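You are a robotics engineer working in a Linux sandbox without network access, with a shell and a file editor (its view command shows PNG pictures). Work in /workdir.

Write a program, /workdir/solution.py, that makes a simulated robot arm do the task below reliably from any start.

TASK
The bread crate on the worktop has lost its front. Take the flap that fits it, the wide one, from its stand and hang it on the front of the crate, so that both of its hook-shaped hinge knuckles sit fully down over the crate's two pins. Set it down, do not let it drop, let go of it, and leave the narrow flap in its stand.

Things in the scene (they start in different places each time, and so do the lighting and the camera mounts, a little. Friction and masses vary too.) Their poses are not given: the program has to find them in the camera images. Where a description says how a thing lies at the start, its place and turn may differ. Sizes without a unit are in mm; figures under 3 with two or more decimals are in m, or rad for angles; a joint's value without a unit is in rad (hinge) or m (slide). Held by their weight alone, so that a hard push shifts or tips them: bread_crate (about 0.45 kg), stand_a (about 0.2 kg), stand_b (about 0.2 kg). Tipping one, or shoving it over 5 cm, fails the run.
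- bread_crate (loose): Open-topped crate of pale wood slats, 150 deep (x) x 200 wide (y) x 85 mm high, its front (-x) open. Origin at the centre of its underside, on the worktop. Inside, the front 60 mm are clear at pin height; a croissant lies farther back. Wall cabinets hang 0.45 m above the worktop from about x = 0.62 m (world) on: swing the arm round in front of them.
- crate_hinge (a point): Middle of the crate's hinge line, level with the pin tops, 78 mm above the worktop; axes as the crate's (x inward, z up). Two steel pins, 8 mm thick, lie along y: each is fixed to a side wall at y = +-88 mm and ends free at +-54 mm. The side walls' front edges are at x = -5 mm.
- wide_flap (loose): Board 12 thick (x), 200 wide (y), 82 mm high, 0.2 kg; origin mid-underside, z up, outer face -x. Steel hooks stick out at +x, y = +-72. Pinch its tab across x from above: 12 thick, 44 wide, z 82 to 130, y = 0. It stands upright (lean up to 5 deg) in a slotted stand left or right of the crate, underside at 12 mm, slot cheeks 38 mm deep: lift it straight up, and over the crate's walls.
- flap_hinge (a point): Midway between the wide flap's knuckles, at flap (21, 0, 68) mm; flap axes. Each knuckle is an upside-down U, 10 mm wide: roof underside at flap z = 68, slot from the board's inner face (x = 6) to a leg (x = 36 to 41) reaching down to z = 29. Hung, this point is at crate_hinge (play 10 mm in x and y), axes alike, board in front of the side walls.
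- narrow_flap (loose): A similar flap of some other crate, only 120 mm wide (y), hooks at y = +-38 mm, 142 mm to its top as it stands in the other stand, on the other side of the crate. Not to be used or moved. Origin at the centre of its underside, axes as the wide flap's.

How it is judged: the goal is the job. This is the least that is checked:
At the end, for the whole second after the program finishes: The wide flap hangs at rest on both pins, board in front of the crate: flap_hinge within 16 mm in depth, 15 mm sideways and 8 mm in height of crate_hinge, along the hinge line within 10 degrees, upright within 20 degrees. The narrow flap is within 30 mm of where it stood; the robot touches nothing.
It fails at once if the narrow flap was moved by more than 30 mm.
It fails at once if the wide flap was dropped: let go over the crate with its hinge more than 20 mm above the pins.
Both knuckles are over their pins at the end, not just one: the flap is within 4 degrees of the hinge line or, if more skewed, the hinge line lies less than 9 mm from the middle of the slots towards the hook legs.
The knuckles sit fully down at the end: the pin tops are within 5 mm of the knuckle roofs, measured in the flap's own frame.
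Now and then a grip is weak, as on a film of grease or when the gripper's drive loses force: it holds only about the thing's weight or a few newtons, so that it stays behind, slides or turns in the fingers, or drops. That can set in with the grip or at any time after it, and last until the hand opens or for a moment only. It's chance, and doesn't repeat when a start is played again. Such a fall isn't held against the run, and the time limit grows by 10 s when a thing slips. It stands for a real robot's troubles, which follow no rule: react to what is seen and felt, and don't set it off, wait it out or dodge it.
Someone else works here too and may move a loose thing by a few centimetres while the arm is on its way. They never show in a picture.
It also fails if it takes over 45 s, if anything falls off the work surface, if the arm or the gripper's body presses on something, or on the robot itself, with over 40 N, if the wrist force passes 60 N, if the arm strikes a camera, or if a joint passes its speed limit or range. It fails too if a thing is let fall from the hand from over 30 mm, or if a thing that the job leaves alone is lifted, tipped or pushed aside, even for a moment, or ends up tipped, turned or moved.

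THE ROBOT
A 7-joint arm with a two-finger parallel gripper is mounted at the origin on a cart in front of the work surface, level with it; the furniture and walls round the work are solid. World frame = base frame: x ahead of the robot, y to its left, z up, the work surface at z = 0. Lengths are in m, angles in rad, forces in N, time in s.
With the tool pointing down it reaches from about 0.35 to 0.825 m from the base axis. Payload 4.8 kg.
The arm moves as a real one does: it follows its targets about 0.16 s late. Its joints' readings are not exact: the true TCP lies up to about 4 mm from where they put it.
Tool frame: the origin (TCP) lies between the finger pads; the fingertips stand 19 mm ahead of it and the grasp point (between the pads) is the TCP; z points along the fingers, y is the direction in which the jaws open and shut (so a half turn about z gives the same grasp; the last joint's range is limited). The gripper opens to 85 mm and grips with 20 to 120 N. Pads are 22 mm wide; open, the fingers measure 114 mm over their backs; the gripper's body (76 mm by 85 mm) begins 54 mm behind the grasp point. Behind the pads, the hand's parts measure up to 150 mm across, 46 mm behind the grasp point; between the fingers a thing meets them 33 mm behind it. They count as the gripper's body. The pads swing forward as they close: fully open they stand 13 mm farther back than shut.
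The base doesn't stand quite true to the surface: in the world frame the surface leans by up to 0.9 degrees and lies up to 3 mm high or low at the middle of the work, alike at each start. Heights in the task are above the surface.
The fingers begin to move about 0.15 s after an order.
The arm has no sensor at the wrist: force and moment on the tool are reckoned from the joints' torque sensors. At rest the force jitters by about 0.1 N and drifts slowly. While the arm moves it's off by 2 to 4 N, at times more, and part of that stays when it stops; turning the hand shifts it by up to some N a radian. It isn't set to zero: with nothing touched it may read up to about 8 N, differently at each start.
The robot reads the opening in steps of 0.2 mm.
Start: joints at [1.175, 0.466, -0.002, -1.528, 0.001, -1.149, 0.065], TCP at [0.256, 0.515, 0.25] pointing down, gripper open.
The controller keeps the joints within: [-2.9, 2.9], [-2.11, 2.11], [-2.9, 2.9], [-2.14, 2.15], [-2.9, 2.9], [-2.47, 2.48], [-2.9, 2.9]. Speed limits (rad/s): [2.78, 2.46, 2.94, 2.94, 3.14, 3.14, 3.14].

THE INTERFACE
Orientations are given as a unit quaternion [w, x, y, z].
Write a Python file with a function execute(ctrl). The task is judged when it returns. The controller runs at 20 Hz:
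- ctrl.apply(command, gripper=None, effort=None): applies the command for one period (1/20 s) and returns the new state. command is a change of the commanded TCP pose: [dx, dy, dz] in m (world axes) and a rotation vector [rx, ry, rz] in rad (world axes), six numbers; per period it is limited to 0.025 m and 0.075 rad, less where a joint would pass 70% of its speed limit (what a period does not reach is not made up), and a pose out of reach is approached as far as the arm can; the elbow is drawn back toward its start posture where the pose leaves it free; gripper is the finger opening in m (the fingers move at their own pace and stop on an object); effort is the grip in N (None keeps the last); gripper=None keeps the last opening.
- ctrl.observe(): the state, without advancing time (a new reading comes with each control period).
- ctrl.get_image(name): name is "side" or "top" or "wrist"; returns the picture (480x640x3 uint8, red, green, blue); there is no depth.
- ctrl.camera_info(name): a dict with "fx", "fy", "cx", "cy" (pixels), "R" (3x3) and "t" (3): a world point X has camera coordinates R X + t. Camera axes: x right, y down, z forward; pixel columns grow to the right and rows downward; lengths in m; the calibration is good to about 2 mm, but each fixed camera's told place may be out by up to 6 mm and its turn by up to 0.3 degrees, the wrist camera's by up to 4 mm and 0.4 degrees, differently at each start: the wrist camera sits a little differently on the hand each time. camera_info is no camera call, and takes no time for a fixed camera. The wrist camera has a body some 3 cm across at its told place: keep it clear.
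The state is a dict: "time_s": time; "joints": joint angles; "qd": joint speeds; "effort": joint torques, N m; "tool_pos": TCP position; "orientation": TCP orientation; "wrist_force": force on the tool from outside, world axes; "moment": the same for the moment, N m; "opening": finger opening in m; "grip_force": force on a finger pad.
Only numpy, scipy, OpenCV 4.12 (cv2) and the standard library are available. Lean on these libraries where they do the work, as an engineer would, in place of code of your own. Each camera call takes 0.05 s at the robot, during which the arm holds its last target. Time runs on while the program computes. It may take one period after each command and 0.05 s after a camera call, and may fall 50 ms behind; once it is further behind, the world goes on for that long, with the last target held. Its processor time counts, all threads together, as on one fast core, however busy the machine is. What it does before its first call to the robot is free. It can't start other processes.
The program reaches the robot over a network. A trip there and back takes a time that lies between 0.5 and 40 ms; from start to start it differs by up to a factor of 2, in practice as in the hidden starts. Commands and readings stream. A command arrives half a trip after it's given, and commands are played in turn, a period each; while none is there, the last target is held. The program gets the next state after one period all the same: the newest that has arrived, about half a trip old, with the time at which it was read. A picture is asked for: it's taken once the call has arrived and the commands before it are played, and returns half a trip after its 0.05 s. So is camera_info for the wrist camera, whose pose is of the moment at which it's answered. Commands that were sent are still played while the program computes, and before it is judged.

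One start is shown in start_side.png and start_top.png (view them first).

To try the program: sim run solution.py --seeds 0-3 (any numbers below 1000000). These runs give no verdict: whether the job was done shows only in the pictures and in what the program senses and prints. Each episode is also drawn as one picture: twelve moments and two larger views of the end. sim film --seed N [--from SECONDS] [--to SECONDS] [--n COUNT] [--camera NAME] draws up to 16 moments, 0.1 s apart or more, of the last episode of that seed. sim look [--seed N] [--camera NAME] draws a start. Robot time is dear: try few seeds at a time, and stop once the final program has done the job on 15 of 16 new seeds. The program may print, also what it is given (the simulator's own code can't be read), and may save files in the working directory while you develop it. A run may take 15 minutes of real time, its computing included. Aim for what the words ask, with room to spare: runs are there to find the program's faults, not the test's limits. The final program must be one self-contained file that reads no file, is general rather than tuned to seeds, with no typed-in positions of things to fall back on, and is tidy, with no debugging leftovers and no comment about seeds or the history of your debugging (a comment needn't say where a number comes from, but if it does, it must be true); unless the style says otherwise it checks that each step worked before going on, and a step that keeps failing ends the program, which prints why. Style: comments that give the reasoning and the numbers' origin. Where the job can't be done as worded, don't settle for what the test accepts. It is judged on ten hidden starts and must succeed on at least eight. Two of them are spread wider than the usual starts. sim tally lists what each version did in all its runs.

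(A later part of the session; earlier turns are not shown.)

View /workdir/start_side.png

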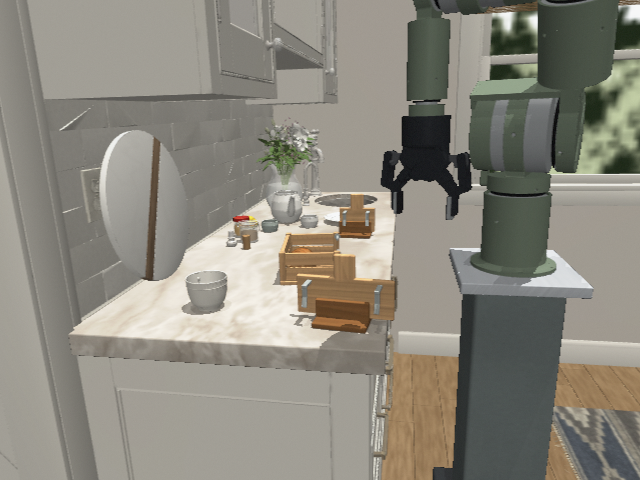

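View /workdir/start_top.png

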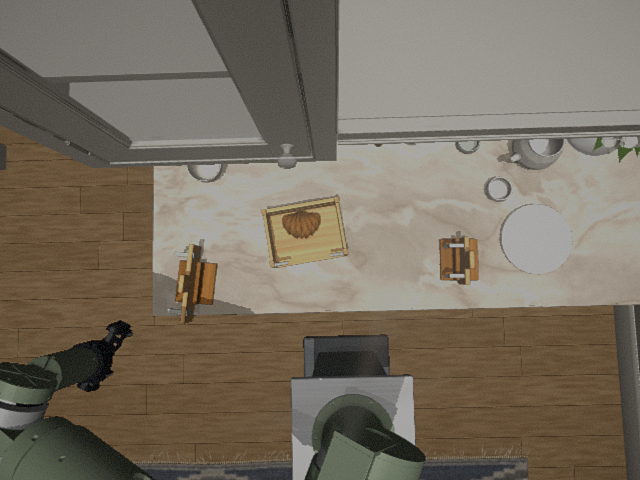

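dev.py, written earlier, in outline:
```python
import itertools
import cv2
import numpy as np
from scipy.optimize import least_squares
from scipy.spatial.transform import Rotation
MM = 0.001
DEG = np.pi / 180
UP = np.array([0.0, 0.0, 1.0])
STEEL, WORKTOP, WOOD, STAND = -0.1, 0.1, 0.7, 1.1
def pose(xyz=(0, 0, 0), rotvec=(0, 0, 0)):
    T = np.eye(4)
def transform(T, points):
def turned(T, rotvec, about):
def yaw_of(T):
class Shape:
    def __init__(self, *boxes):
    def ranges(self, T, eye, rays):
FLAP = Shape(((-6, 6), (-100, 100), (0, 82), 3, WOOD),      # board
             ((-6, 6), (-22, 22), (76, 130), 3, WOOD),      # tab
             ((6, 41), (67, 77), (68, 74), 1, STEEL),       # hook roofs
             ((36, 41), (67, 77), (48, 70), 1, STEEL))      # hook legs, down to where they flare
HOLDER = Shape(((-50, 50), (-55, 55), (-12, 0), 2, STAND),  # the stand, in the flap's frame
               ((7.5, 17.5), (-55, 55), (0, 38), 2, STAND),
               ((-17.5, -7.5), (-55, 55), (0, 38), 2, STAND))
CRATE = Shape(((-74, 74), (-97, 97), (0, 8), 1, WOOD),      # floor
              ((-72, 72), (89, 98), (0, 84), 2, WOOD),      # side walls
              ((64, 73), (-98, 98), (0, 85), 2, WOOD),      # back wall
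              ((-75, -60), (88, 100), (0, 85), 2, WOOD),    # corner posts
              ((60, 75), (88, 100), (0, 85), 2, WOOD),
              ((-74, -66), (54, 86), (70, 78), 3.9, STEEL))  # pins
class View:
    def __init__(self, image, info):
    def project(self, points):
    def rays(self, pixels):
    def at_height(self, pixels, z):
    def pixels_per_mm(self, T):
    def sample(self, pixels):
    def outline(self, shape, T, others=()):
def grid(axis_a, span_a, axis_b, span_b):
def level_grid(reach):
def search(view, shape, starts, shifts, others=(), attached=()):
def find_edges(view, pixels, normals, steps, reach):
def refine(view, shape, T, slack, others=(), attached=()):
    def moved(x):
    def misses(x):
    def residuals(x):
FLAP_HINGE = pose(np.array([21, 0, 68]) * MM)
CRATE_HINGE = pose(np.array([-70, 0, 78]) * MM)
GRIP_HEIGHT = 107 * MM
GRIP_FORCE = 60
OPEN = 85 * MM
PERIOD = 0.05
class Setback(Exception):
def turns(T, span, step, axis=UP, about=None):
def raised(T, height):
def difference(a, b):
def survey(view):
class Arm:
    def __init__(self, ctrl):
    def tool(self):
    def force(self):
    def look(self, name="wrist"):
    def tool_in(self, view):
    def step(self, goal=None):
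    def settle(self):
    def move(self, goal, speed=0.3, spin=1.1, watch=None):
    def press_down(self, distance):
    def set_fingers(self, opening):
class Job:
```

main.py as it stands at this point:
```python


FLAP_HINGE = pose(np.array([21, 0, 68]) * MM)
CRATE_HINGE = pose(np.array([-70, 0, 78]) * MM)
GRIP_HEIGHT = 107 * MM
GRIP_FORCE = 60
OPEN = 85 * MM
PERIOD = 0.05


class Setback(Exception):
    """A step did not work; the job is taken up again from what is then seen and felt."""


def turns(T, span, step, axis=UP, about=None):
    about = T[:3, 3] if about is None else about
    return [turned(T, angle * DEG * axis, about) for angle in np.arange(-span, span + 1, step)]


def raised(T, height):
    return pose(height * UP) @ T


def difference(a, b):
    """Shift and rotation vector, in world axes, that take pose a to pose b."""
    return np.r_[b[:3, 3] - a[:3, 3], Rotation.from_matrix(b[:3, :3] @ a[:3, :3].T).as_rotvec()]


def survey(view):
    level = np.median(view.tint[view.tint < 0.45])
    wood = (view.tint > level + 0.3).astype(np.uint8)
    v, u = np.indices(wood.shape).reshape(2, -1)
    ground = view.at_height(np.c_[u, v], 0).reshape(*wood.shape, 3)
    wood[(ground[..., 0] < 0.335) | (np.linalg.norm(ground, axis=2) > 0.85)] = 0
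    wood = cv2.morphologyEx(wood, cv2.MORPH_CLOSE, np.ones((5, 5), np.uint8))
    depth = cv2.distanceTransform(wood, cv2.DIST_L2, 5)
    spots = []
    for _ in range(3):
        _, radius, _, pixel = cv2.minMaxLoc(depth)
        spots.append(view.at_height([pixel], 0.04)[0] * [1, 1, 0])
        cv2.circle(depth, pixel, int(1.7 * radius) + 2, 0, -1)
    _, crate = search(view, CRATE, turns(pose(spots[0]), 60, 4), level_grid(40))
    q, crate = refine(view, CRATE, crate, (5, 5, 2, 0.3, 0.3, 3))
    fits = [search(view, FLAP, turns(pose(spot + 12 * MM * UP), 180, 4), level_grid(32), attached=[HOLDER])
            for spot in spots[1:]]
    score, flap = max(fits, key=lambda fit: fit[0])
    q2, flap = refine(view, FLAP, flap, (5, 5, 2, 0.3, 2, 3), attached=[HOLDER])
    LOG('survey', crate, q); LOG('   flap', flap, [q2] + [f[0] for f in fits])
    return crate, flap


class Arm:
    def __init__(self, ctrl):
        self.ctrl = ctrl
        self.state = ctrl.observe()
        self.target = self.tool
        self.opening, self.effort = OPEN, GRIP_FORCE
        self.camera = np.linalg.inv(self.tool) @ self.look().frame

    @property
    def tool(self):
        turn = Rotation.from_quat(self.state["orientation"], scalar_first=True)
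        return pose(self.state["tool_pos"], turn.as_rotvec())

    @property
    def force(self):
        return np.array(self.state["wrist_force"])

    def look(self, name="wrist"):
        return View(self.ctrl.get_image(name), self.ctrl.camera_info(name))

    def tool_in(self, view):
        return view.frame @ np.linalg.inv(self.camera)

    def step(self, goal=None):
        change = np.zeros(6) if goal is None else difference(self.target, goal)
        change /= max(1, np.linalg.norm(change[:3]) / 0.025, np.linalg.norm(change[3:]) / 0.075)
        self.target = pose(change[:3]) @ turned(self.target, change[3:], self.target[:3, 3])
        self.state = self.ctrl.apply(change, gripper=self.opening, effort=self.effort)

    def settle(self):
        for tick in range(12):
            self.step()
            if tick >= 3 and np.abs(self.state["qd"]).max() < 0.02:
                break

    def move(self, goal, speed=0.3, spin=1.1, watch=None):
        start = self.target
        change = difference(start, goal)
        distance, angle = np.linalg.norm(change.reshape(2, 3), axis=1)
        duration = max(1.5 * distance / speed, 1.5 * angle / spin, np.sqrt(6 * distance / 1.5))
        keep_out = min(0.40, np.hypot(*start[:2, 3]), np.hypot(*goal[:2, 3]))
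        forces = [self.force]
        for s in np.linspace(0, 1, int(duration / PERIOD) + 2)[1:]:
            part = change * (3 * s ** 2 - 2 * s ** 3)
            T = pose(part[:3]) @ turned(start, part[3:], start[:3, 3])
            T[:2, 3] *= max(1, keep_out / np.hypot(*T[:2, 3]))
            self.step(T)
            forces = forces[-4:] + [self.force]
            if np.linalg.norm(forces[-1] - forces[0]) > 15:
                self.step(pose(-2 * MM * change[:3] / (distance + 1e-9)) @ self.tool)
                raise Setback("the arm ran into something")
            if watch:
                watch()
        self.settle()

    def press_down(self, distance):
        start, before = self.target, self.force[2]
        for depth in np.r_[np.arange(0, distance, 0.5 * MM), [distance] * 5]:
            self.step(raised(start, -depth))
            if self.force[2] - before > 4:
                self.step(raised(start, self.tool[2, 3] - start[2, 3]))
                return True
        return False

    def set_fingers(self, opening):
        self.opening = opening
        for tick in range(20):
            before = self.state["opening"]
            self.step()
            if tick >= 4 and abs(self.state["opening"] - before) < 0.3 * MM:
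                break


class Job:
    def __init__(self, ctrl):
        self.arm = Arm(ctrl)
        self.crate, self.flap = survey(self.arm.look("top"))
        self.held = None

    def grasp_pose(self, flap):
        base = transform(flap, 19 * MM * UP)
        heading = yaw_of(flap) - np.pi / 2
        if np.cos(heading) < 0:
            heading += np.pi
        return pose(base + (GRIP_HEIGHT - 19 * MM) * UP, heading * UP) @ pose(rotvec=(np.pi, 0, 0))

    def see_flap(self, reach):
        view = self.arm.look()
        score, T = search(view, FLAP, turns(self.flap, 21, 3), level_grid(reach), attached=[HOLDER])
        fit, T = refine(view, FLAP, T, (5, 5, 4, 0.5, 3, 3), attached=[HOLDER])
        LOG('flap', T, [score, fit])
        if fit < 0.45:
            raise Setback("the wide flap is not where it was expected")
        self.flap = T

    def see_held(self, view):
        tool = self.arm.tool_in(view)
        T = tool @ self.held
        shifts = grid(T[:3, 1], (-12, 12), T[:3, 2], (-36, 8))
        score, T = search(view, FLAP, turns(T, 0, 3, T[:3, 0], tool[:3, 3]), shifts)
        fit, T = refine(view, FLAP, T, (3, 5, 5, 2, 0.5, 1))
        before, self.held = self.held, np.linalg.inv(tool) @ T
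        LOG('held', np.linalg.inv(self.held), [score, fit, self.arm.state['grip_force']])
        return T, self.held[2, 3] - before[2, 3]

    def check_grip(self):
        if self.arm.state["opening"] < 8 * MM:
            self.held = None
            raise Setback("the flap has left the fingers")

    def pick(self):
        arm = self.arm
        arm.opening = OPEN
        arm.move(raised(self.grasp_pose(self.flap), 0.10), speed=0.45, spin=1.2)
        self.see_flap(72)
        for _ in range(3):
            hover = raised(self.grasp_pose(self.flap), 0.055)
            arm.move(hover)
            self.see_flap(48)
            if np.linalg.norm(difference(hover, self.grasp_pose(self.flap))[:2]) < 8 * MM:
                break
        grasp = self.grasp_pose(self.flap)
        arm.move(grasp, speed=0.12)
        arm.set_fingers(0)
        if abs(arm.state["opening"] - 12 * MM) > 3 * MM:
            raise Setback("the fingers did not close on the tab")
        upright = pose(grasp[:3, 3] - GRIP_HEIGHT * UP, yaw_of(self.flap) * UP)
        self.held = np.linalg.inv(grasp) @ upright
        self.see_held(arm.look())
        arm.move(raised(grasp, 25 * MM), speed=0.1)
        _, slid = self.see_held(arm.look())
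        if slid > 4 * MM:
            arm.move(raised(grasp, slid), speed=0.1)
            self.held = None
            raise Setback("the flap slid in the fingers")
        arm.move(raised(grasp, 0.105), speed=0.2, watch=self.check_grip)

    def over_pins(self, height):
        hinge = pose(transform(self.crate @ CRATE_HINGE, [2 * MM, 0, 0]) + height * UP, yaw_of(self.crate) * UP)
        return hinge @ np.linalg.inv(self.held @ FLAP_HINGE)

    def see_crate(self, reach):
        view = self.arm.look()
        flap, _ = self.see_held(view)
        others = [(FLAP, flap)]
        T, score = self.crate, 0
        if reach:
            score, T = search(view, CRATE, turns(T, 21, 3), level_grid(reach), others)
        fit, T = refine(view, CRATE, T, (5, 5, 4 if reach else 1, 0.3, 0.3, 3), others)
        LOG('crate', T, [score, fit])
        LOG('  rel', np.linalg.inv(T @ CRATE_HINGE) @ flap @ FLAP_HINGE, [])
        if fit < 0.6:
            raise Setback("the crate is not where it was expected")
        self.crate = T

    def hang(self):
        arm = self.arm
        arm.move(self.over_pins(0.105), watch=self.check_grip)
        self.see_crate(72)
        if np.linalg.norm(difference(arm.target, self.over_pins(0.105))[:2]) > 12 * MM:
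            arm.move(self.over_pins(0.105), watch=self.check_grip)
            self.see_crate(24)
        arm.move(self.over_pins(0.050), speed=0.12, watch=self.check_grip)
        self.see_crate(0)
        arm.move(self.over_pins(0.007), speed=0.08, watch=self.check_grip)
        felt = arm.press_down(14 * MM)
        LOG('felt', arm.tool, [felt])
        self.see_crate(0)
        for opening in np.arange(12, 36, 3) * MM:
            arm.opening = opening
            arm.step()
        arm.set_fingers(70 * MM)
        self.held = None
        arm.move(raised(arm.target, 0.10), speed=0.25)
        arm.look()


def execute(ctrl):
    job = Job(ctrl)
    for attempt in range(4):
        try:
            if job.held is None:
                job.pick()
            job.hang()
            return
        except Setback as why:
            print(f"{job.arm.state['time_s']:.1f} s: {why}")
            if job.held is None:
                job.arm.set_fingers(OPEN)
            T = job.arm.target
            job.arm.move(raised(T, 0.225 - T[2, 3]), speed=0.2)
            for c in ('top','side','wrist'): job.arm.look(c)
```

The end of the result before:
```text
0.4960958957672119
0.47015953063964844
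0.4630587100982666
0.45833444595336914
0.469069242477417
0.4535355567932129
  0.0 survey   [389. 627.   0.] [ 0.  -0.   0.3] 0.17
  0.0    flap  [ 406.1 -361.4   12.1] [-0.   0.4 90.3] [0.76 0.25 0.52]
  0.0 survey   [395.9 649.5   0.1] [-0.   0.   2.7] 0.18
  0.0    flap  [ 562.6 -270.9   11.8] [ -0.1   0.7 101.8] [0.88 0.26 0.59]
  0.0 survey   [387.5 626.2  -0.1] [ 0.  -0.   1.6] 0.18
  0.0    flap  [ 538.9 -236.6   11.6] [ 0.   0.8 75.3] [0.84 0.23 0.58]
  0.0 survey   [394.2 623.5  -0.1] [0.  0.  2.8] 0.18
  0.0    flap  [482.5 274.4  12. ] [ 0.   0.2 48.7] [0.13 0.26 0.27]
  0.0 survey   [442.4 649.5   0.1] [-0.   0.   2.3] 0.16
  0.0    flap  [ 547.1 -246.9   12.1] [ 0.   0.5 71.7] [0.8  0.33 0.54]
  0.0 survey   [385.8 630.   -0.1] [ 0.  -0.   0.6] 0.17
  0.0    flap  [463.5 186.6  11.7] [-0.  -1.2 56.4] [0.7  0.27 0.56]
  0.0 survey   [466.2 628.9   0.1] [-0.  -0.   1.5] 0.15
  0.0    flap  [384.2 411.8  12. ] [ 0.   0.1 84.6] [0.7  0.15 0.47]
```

```bash
cd /workdir; sed -i 's/(np.linalg.norm(ground, axis=2) > 0.85)\] = 0/(np.abs(ground[..., 1]) > 0.51)] = 0/' main.py
cat vis.py main.py wrap.py > dev.py; python3 -c "
from dev import *
import dev,time
L,_=pickle.load(open('d/e0.pkl','rb'))
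im,ci=L[0]['top']
np.set_printoptions(suppress=True)
for k in range(1,7):
    t=time.time();survey(View(cv2.imread(f'pics/look_{k}.png')[:,:,::-1],ci))
t=time.time();survey(View(cv2.imread('start_top.png')[:,:,::-1],ci))
print('\n'.join(dev._LOG))
"; sim run dev.py --seeds 1-4; tail -n 40 $(ls -tr d/*.txt)
```

```text
  0.0 survey   [560.8 -68.2   0.9] [  0.1   0.1 -11.4] 1.0
  0.0    flap  [ 406.1 -361.4   12.1] [-0.   0.4 90.3] [0.76 0.52 0.33]
  0.0 survey   [590.5  44.8   0.7] [ 0.   0.  11.4] 0.99
  0.0    flap  [ 562.6 -270.9   11.8] [ -0.1   0.7 101.8] [0.88 0.59 0.32]
  0.0 survey   [584.3 -54.1  -1.1] [-0.  -0.1 -7.6] 1.0
  0.0    flap  [ 538.9 -236.6   11.6] [ 0.   0.8 75.3] [0.84 0.58 0.29]
  0.0 survey   [599.8 -82.5  -0.9] [-0.  -0.1  2.8] 0.97
  0.0    flap  [ 517.5 -331.9   11.8] [ 0.  -0.2 55.4] [0.86 0.27 0.55]
  0.0 survey   [625.4 -45.7   0.4] [-0.   0.1 -8. ] 1.0
  0.0    flap  [ 547.1 -246.9   12.1] [ 0.   0.5 71.7] [0.8  0.54 0.34]
  0.0 survey   [555.6 -21.6  -1.4] [ 0.  -0.  -3.9] 0.87
  0.0    flap  [463.5 186.6  11.7] [-0.  -1.2 56.4] [0.7  0.56 0.28]
  0.0 survey   [517.1 118.4   0.3] [-0.   0.1  9.9] 0.71
  0.0    flap  [384.2 411.8  12. ] [ 0.   0.1 84.6] [0.7  0.47 0.28]
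seed 1: stopped at 3.28 s: the arm or the gripper's body pressed on something with over 40 N (arm wrist1 on uppers_c18) (3.28 s, 0.45 s of it while the program computed)
  peaks (forces smoothed over 0.04 s; joint_speed as a share of its limit): {'wrist_N': 1.35, 'joint_speed': 0.36}
seed 2: stopped at 3.41 s: the arm or the gripper's body pressed on something with over 40 N (arm wrist1 on uppers_c18) (3.41 s, 0.47 s of it while the program computed)
  peaks (forces smoothed over 0.04 s; joint_speed as a share of its limit): {'wrist_N': 1.06, 'joint_speed': 0.35}
seed 3: ran (18.1 s, 0.64 s of it while the program computed)
  peaks (forces smoothed over 0.04 s; joint_speed as a share of its limit): {'wrist_N': 55.33, 'joint_speed': 0.46}
  printed:
    log 126689 end 16.8 min grip [58.2]
seed 4: stopped at 3.09 s: the arm or the gripper's body pressed on something with over 40 N (arm wrist1 on uppers_c18) (3.09 s, 0.47 s of it while the program computed)
  peaks (forces smoothed over 0.04 s; joint_speed as a share of its limit): {'wrist_N': 2.64, 'joint_speed': 0.35}
seed 1 drawn, picture: /workdir/pics/film_6_1.png
seed 2 drawn, picture: /workdir/pics/film_6_2.png
seed 3 drawn, picture: /workdir/pics/film_6_3.png
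seed 4 drawn, picture: /workdir/pics/film_6_4.png
4 run
  0.6 survey   [577.6 -98.3   0.7] [0.1 0.1 2. ] 0.99
  0.6    flap  [ 491.5 -350.1   11.8] [-0.  -0.  54.9] [0.85 0.29 0.52]
  4.3 flap     [ 493.8 -336.5   14.9] [-0.1 -0.9 55.7] [0.58 0.7 ]
  5.4 flap     [ 495.4 -338.    16.2] [-0.3 -0.7 55.7] [0.63 0.79]
  7.5 held     [ -0.9  -0.6 108.7] [-179.6    0.1  -90.1] [ 0.56  0.62 58.25]
  8.6 held     [ -0.9  -0.7 108.5] [-179.5    0.3  -90.1] [ 0.56  0.62 58.2 ]
 11.4 held     [ -1.   -0.7 107.2] [-179.6    0.6  -90.1] [ 0.75  0.96 58.22]
 11.5 crate    [580.1 -88.2   3.1] [0.2 0.1 2.5] [0.49 0.82]
 11.5   rel    [ -0.2  -7.4 104.8] [-0.4 -0.2 -0.6] []
 12.6 held     [ -1.   -0.9 107.2] [-179.6    0.6  -90.1] [ 0.75  0.96 58.22]
 12.6 crate    [580.3 -88.5   3.1] [0.2 0.1 2.5] [0.   0.82]
 12.6   rel    [ 1.1  0.8 48.3] [-0.3  0.2 -0. ] []
 14.6 felt     [491.1 -93.1 121. ] [-179.6    0.5  -87.6] [1.]
 14.7 held     [ -1.2  -0.8 106.9] [180.    0.4 -90.1] [ 0.76  0.92 64.9 ]
 14.7 crate    [580.  -89.2   3.1] [0.2 0.  2.5] [0.   0.83]
 14.7   rel    [3.6 0.9 1. ] [-0.1 -0.5 -0. ] []
```

View /workdir/pics/film_6_1.png

```bash
cd /workdir; python3 -c "
import pickle,numpy as np
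np.set_printoptions(precision=4,suppress=True,linewidth=200)
S,I=pickle.load(open('d/126689.pkl','rb'))
for r,a,k in S:
    t=r['time_s']
    if 3.2<t<4.3 or 5.6<t<8.4 or 12.6<t<15.3: print('%.2f'%t,r['tool_pos'],r['wrist_force'].round(1),'%.4f %.1f'%(r['opening'],r['grip_force']),a[0][:3]*1000,np.abs(r['qd']).max().round(3))
print(I[2][3]['joints'])
"
```

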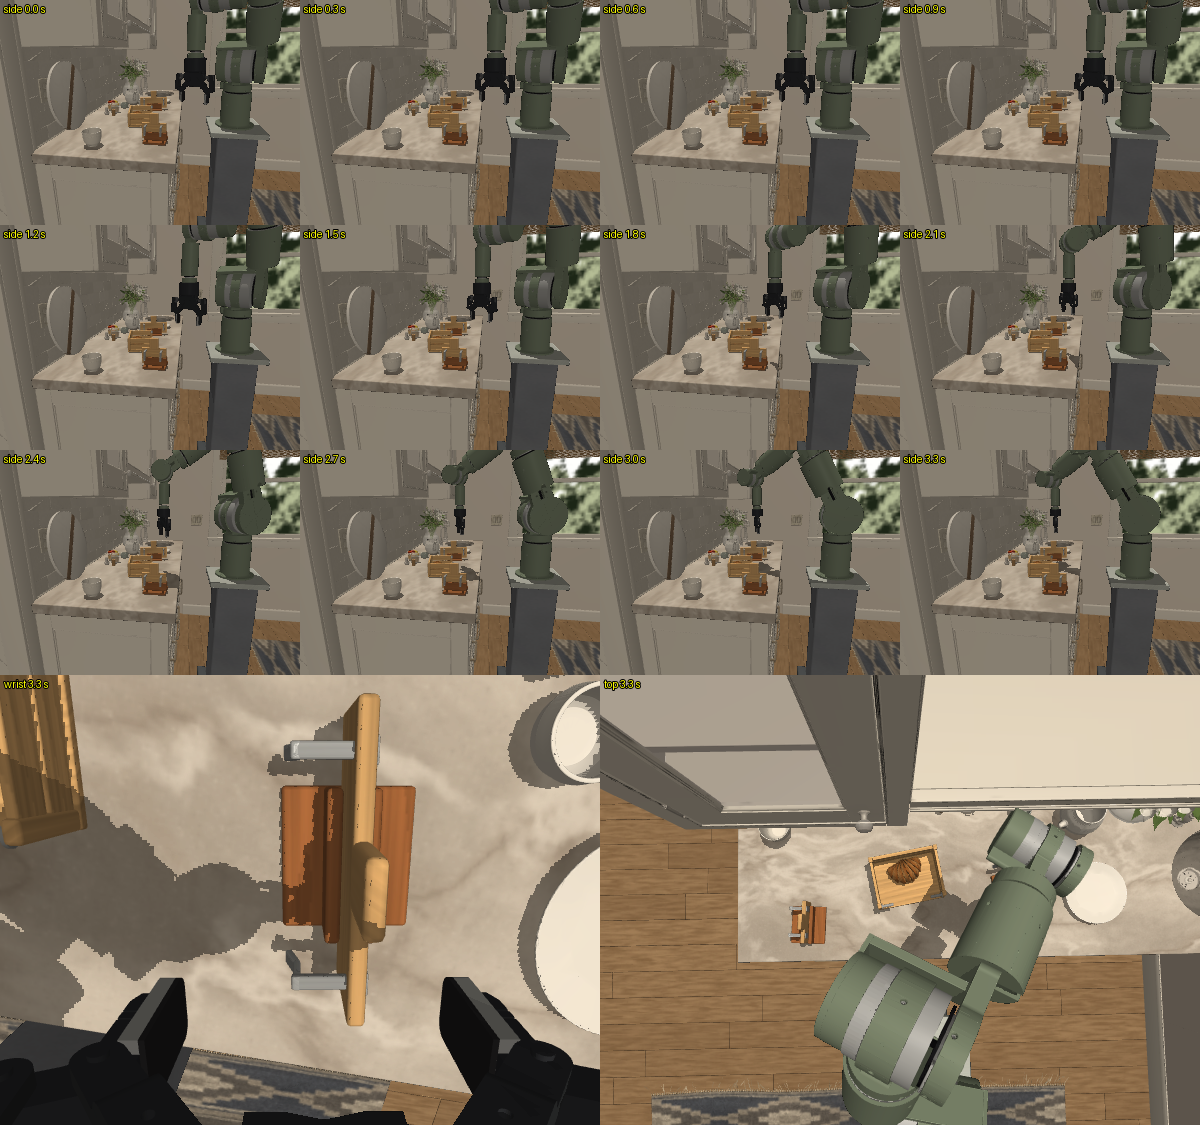

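```text
3.25 [ 0.4704 -0.2953  0.2228] [ 0.4 -3.5 -0.4] 0.0849 0.0 [ 2.2748 -8.3492 -0.2975] 0.503
3.30 [ 0.4737 -0.3056  0.2223] [ 0.5 -2.5 -0.2] 0.0849 0.0 [ 1.9607 -7.1965 -0.2564] 0.458
3.35 [ 0.4768 -0.3148  0.2217] [ 0.1 -1.8 -0.9] 0.0849 0.0 [ 1.6336 -5.9957 -0.2136] 0.411
3.40 [ 0.4797 -0.3227  0.2212] [-0.3 -3.  -0. ] 0.0849 0.0 [ 1.2933 -4.7469 -0.1691] 0.366
3.45 [ 0.4821 -0.3298  0.2208] [ 0.8 -2.4  0.1] 0.0849 0.0 [ 0.94   -3.4501 -0.1229] 0.319
3.50 [ 0.4838 -0.3363  0.2206] [ 1.8 -3.1  0.1] 0.0849 0.0 [ 0.5736 -2.1053 -0.075 ] 0.274
3.55 [ 0.4851 -0.3415  0.2205] [-0.  -1.9  0.5] 0.0849 0.0 [ 0.1941 -0.7124 -0.0254] 0.226
3.60 [ 0.4868 -0.3453  0.2205] [ 0.4 -1.6  0. ] 0.0849 0.0 [0. 0. 0.] 0.177
3.65 [ 0.4886 -0.3477  0.2204] [-0.4 -2.5 -0.2] 0.0849 0.0 [0. 0. 0.] 0.172
3.70 [ 0.4901 -0.3487  0.2202] [-1.  -2.5 -0.9] 0.0849 0.0 [0. 0. 0.] 0.154
3.75 [ 0.4907 -0.3489  0.2195] [-0.7 -1.2 -0.6] 0.0849 0.0 [0. 0. 0.] 0.142
3.80 [ 0.4912 -0.3489  0.2187] [-0.6 -1.5 -0.5] 0.0849 0.0 [0. 0. 0.] 0.138
3.85 [ 0.4918 -0.3489  0.2181] [-1.1 -1.2 -0.6] 0.0849 0.0 [0. 0. 0.] 0.131
3.90 [ 0.4924 -0.349   0.218 ] [-0.7 -1.3 -0.6] 0.0849 0.0 [0. 0. 0.] 0.124
3.95 [ 0.493  -0.3492  0.2183] [-0.5 -0.7 -0.7] 0.0849 0.0 [0. 0. 0.] 0.122
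4.00 [ 0.4936 -0.3496  0.2192] [ 0.2 -0.8 -0.7] 0.0849 0.0 [0. 0. 0.] 0.123
4.05 [ 0.4942 -0.3501  0.2203] [-0.3 -1.1 -0.5] 0.0849 0.0 [0. 0. 0.] 0.114
4.10 [ 0.4942 -0.3502  0.2211] [-0.6 -1.3  0.5] 0.0849 0.0 [0. 0. 0.] 0.113
4.15 [ 0.4935 -0.35    0.2214] [-0.4 -1.6 -0. ] 0.0849 0.0 [0. 0. 0.] 0.115
5.61 [ 0.4944 -0.3369  0.1775] [ 1.7 -1.7 -0.4] 0.0849 0.0 [ 0.1267 -0.1162 -4.3022] 0.073
5.66 [ 0.4949 -0.3372  0.1764] [ 1.6 -1.6 -0.3] 0.0849 0.0 [ 0.1474 -0.1353 -5.0062] 0.113
5.71 [ 0.4955 -0.3374  0.1746] [ 2.3 -1.5  1. ] 0.0849 0.0 [ 0.1612 -0.1479 -5.4756] 0.148
5.76 [ 0.496  -0.3376  0.1718] [ 2.3 -1.9  1.6] 0.0849 0.0 [ 0.1681 -0.1543 -5.7102] 0.176
5.81 [ 0.4962 -0.3376  0.1675] [ 2.6 -2.1  2. ] 0.0849 0.0 [ 0.1681 -0.1543 -5.7102] 0.198
5.86 [ 0.4961 -0.3377  0.162 ] [ 1.3 -2.7  0.4] 0.0849 0.0 [ 0.1612 -0.1479 -5.4756] 0.212
5.91 [ 0.4958 -0.3376  0.1554] [ 0.1 -1.8 -0.9] 0.0849 0.0 [ 0.1474 -0.1353 -5.0062] 0.217
5.96 [ 0.4954 -0.3375  0.1482] [ 2.1 -2.7 -0.3] 0.0849 0.0 [ 0.1267 -0.1162 -4.3022] 0.209
6.01 [ 0.4948 -0.3373  0.1411] [ 0.7 -0.8  0.4] 0.0849 0.0 [ 0.099  -0.0909 -3.3636] 0.198
6.06 [ 0.4943 -0.3371  0.1345] [ 0.5 -0.3  1.1] 0.0849 0.0 [ 0.0645 -0.0592 -2.1902] 0.176
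6.11 [ 0.4939 -0.337   0.129 ] [ 1.  -0.3  0.4] 0.0849 0.0 [ 0.023  -0.0211 -0.7822] 0.145
6.16 [ 0.4936 -0.3369  0.1248] [ 1.  -0.8  1. ] 0.0849 0.0 [0. 0. 0.] 0.109
6.21 [ 0.4935 -0.3368  0.1223] [ 1.1 -1.4  0.6] 0.0849 0.0 [0. 0. 0.] 0.063
6.26 [ 0.4936 -0.337   0.1213] [ 1.  -1.3  1.7] 0.0849 0.0 [0. 0. 0.] 0.049
6.31 [ 0.4938 -0.3372  0.1209] [ 1.4 -1.4  1.9] 0.0849 0.0 [0. 0. 0.] 0.045
6.36 [ 0.494  -0.3373  0.1206] [ 1.3 -1.3  1.5] 0.0849 0.0 [0. 0. 0.] 0.046
6.41 [ 0.4943 -0.3374  0.1207] [ 1.2 -1.2  1.7] 0.0849 0.0 [0. 0. 0.] 0.044
6.46 [ 0.4945 -0.3375  0.1211] [ 1.3 -1.2  1.9] 0.0849 0.0 [0. 0. 0.] 0.046
6.51 [ 0.4947 -0.3375  0.1217] [ 1.1 -1.2  1.9] 0.0849 0.0 [0. 0. 0.] 0.042
6.56 [ 0.495  -0.3376  0.1225] [ 0.8 -0.9  2.1] 0.0849 0.0 [0. 0. 0.] 0.045
6.61 [ 0.4952 -0.3377  0.1233] [ 1.3 -0.5  2.2] 0.0849 0.0 [0. 0. 0.] 0.039
6.66 [ 0.4954 -0.3379  0.1239] [ 1.1 -0.5  2.4] 0.0849 0.0 [0. 0. 0.] 0.045
6.71 [ 0.4956 -0.3379  0.1243] [ 1.  -0.5  2.3] 0.0849 0.0 [0. 0. 0.] 0.044
6.76 [ 0.4956 -0.338   0.1245] [ 1.  -0.6  2.4] 0.0849 0.0 [0. 0. 0.] 0.042
6.81 [ 0.4956 -0.338   0.1245] [ 0.9 -0.6  2.3] 0.0849 0.0 [0. 0. 0.] 0.042
6.86 [ 0.4955 -0.3379  0.1243] [ 0.7 -0.6  2.1] 0.0849 0.0 [0. 0. 0.] 0.045
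6.91 [ 0.4955 -0.3379  0.1241] [ 0.7 -0.5  2.1] 0.0805 0.0 [0. 0. 0.] 0.04
6.96 [ 0.4953 -0.3378  0.1238] [ 0.5 -0.7  1.9] 0.0739 0.0 [0. 0. 0.] 0.036
7.01 [ 0.4953 -0.3378  0.1237] [ 0.5 -0.9  2.2] 0.0670 0.0 [0. 0. 0.] 0.033
7.06 [ 0.4952 -0.3378  0.1235] [ 0.6 -1.1  2.2] 0.0598 0.0 [0. 0. 0.] 0.037
7.11 [ 0.4952 -0.3378  0.1236] [ 0.5 -1.2  2.2] 0.0524 0.0 [0. 0. 0.] 0.037
7.16 [ 0.4953 -0.3378  0.1236] [ 0.6 -1.1  2.3] 0.0447 0.0 [0. 0. 0.] 0.035
7.21 [ 0.4953 -0.3378  0.1237] [ 0.8 -1.   2.3] 0.0369 0.0 [0. 0. 0.] 0.036
7.26 [ 0.4953 -0.3378  0.1238] [ 0.8 -1.2  2.2] 0.0290 0.0 [0. 0. 0.] 0.036
7.31 [ 0.4954 -0.3379  0.1239] [ 0.5 -1.2  2. ] 0.0210 0.0 [0. 0. 0.] 0.032
7.36 [ 0.4954 -0.3378  0.124 ] [ 0.5 -1.3  1.9] 0.0132 0.0 [0. 0. 0.] 0.03
7.41 [ 0.4954 -0.3379  0.1241] [ 0.6 -1.1  1.9] 0.0113 58.3 [0. 0. 0.] 0.032
7.46 [ 0.4954 -0.3379  0.124 ] [ 0.1 -1.6  1.8] 0.0113 58.3 [0. 0. 0.] 0.031
7.58 [ 0.4954 -0.3379  0.124 ] [ 0.1 -1.7  3.8] 0.0113 58.6 [0.     0.     1.0742] 0.025
7.62 [ 0.4954 -0.3379  0.1241] [ 0.4 -1.6  1. ] 0.0113 58.3 [0.    0.    2.832] 0.016
7.67 [ 0.4955 -0.3379  0.1242] [ 0.5 -1.1  0.1] 0.0113 58.2 [0.     0.     4.0039] 0.019
7.72 [ 0.4958 -0.3381  0.1249] [ 0.5 -1.5 -0.4] 0.0113 58.2 [0.     0.     4.5898] 0.036
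7.78 [ 0.4958 -0.3382  0.1263] [ 0.9 -1.6 -1.7] 0.0113 58.2 [0.     0.     4.5898] 0.118
7.83 [ 0.4942 -0.3372  0.1287] [ 1.  -1.6 -1.8] 0.0113 58.2 [0.     0.     4.0039] 0.188
7.88 [ 0.4927 -0.3363  0.132 ] [ 1.2 -1.7 -2.3] 0.0113 58.2 [0.    0.    2.832] 0.182
7.92 [ 0.4916 -0.3356  0.136 ] [ 0.8 -1.9 -2. ] 0.0113 58.2 [0.     0.     1.0742] 0.163
7.97 [ 0.4916 -0.3357  0.1407] [ 0.8 -1.3 -2.6] 0.0113 58.2 [0. 0. 0.] 0.134
8.03 [ 0.4928 -0.3364  0.1452] [ 0.5 -1.6 -0.4] 0.0113 58.2 [0. 0. 0.] 0.112
8.07 [ 0.4944 -0.3373  0.1489] [ 0.5 -2.2 -1.2] 0.0113 58.2 [0. 0. 0.] 0.071
8.12 [ 0.4957 -0.338   0.151 ] [-0.  -2.5 -1.1] 0.0113 58.2 [0. 0. 0.] 0.034
8.18 [ 0.4961 -0.3382  0.1516] [ 0.4 -2.8 -2.3] 0.0113 58.2 [0. 0. 0.] 0.027
8.22 [ 0.4961 -0.3381  0.1515] [ 0.1 -2.5 -2.6] 0.0113 58.2 [0. 0. 0.] 0.026
8.28 [ 0.4961 -0.3382  0.1514] [ 0.1 -2.4 -2.6] 0.0113 58.2 [0. 0. 0.] 0.025
8.32 [ 0.4962 -0.3382  0.1513] [ 0.1 -2.6 -2.5] 0.0113 58.2 [0. 0. 0.] 0.024
8.38 [ 0.4962 -0.3383  0.1513] [ 0.3 -2.6 -2.6] 0.0113 58.2 [0. 0. 0.] 0.028
12.61 [ 0.49   -0.0927  0.1691] [-0.4 -2.2 -2.3] 0.0113 58.2 [ 0.0027 -0.0058 -0.4286] 0.024
12.66 [ 0.4902 -0.0926  0.1696] [-0.7 -2.6 -2.4] 0.0113 58.2 [ 0.0077 -0.0163 -1.2158] 0.025
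12.71 [ 0.4904 -0.0925  0.17  ] [-1.  -2.9 -2.2] 0.0113 58.2 [ 0.0121 -0.0255 -1.898 ] 0.022
12.76 [ 0.4908 -0.0925  0.1701] [-1.1 -2.8 -2. ] 0.0113 58.2 [ 0.0157 -0.0333 -2.4753] 0.046
12.81 [ 0.4912 -0.0925  0.1696] [-1.6 -2.4 -1.5] 0.0113 58.2 [ 0.0187 -0.0396 -2.9476] 0.07
12.86 [ 0.4916 -0.0925  0.169 ] [-1.5 -1.9 -1.7] 0.0113 58.2 [ 0.021  -0.0446 -3.315 ] 0.096
12.91 [ 0.4921 -0.0925  0.168 ] [-1.2 -2.1 -1.9] 0.0113 58.2 [ 0.0227 -0.0481 -3.5774] 0.118
12.96 [ 0.4924 -0.0926  0.1662] [-0.5 -2.2 -2. ] 0.0113 58.2 [ 0.0237 -0.0502 -3.7348] 0.136
13.01 [ 0.4925 -0.0928  0.1634] [-0.9 -2.  -2.1] 0.0113 58.2 [ 0.024  -0.0509 -3.7873] 0.149
13.06 [ 0.4924 -0.093   0.1597] [-0.7 -1.3 -1.8] 0.0113 58.2 [ 0.0237 -0.0502 -3.7348] 0.16
13.11 [ 0.492  -0.0932  0.1552] [-0.9 -2.  -1.5] 0.0113 58.2 [ 0.0227 -0.0481 -3.5774] 0.163
13.16 [ 0.4914 -0.0934  0.1502] [-0.6 -2.  -1.8] 0.0113 58.2 [ 0.021  -0.0446 -3.315 ] 0.167
13.21 [ 0.4908 -0.0936  0.1453] [-0.1 -2.  -1.6] 0.0113 58.2 [ 0.0187 -0.0396 -2.9476] 0.161
13.26 [ 0.4903 -0.0934  0.1406] [-1.1 -3.1 -2.4] 0.0113 58.2 [ 0.0157 -0.0333 -2.4753] 0.151
13.31 [ 0.4899 -0.0933  0.1364] [-0.8 -1.5 -2. ] 0.0113 58.2 [ 0.0121 -0.0255 -1.898 ] 0.138
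13.36 [ 0.4896 -0.0932  0.133 ] [-0.2 -1.7 -3.5] 0.0113 58.2 [ 0.0077 -0.0163 -1.2158] 0.121
13.41 [ 0.4895 -0.0933  0.1304] [ 0.1 -1.8 -3. ] 0.0113 58.2 [ 0.0027 -0.0058 -0.4286] 0.097
13.46 [ 0.4896 -0.0933  0.1287] [-0.6 -1.9 -2.3] 0.0113 58.2 [0. 0. 0.] 0.072
13.51 [ 0.4897 -0.0932  0.1277] [-0.  -1.6 -2. ] 0.0113 58.2 [0. 0. 0.] 0.044
13.56 [ 0.49   -0.0932  0.1274] [ 0.  -1.3 -1.8] 0.0113 58.2 [0. 0. 0.] 0.027
13.61 [ 0.4902 -0.0932  0.1273] [ 0.2 -1.5 -2.4] 0.0113 58.2 [0. 0. 0.] 0.012
13.66 [ 0.4904 -0.0931  0.1272] [ 0.3 -1.3 -2. ] 0.0113 58.2 [0. 0. 0.] 0.013
13.71 [ 0.4905 -0.093   0.1271] [ 0.3 -1.4 -2.1] 0.0113 58.2 [ 0.   0.  -0.5] 0.014
13.76 [ 0.4905 -0.0928  0.127 ] [-0.3 -1.4 -2. ] 0.0113 58.2 [ 0.   0.  -0.5] 0.01
13.81 [ 0.4906 -0.0927  0.1268] [-0.2 -1.4 -1.7] 0.0113 58.2 [ 0.   0.  -0.5] 0.014
13.86 [ 0.4906 -0.0927  0.1267] [-0.  -1.5 -1.9] 0.0113 58.2 [ 0.   0.  -0.5] 0.019
13.91 [ 0.4907 -0.0926  0.1264] [-0.3 -1.4 -1.8] 0.0113 58.2 [ 0.   0.  -0.5] 0.019
13.96 [ 0.4908 -0.0926  0.1262] [-0.1 -1.3 -1.5] 0.0113 58.2 [ 0.   0.  -0.5] 0.022
14.01 [ 0.4908 -0.0925  0.126 ] [ 0.  -1.2 -1.6] 0.0113 58.2 [ 0.   0.  -0.5] 0.022
14.06 [ 0.4909 -0.0924  0.1258] [-0.4 -1.1 -1.6] 0.0113 58.2 [ 0.   0.  -0.5] 0.024
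14.11 [ 0.491  -0.0924  0.1256] [-0.3 -0.9 -1.7] 0.0113 58.2 [ 0.   0.  -0.5] 0.024
14.16 [ 0.4912 -0.0923  0.1254] [-0.5 -0.6 -1.7] 0.0113 58.2 [ 0.   0.  -0.5] 0.022
14.21 [ 0.4914 -0.0923  0.1252] [-0.2 -0.8 -1.4] 0.0113 58.2 [ 0.   0.  -0.5] 0.024
14.26 [ 0.4915 -0.0923  0.125 ] [-0.4 -0.9 -2. ] 0.0113 58.2 [ 0.   0.  -0.5] 0.023
14.31 [ 0.4916 -0.0923  0.1248] [-0.3 -0.8 -2. ] 0.0113 58.2 [ 0.   0.  -0.5] 0.029
14.36 [ 0.4917 -0.0927  0.1245] [-0.1 -1.1 -1.8] 0.0113 58.2 [ 0.   0.  -0.5] 0.028
14.41 [ 0.4916 -0.0929  0.1239] [ 0.  -1.6 -1.9] 0.0113 58.2 [ 0.   0.  -0.5] 0.022
14.46 [ 0.4915 -0.0929  0.1231] [-0.2 -1.5 -1.8] 0.0113 58.2 [ 0.   0.  -0.5] 0.028
14.51 [ 0.4913 -0.0929  0.1222] [-0.7 -0.9 -1.9] 0.0113 58.2 [ 0.   0.  -0.5] 0.028
14.56 [ 0.4912 -0.093   0.1214] [-5.8  2.9 31.1] 0.0113 63.3 [ 0.   0.  -0.5] 0.017
14.61 [ 0.4911 -0.0931  0.121 ] [-8.5  4.9 44. ] 0.0113 64.9 [0.     0.     3.0092] 0.024
14.72 [ 0.4913 -0.0933  0.1209] [-6.4  5.7 53.5] 0.0113 66.3 [0. 0. 0.] 0.008
14.78 [ 0.4913 -0.0933  0.121 ] [-6.8  5.8 53.7] 0.0113 66.3 [0. 0. 0.] 0.006
14.82 [ 0.4913 -0.0933  0.121 ] [-7.4  6.  54.5] 0.0113 66.3 [0. 0. 0.] 0.006
14.88 [ 0.4912 -0.0933  0.1208] [-4.3  0.5 17.5] 0.0119 9.0 [0. 0. 0.] 0.007
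14.93 [ 0.4912 -0.0933  0.1207] [-1.9 -1.3 -0.6] 0.0148 0.2 [0. 0. 0.] 0.01
14.97 [ 0.4912 -0.0932  0.1206] [-2.4 -1.1 -0.6] 0.0177 0.1 [0. 0. 0.] 0.01
15.03 [ 0.4913 -0.0931  0.1206] [-2.6 -1.3 -0.8] 0.0207 0.1 [0. 0. 0.] 0.008
15.07 [ 0.4913 -0.0931  0.1206] [-2.3 -1.4 -0.9] 0.0237 0.1 [0. 0. 0.] 0.02
15.12 [ 0.4913 -0.0934  0.1206] [-2.2 -1.7 -1. ] 0.0267 0.2 [0. 0. 0.] 0.02
15.18 [ 0.4914 -0.0935  0.1206] [-2.1 -1.5 -0.7] 0.0297 0.1 [0. 0. 0.] 0.006
15.22 [ 0.4914 -0.0935  0.1206] [-2.1 -1.5 -0.6] 0.0327 0.1 [0. 0. 0.] 0.006
15.28 [ 0.4914 -0.0934  0.1205] [-1.7 -1.5 -0.2] 0.0377 0.0 [0. 0. 0.] 0.008
[-0.3851  0.6353 -0.2766 -1.3856  0.1797 -1.1439 -0.0722]
```

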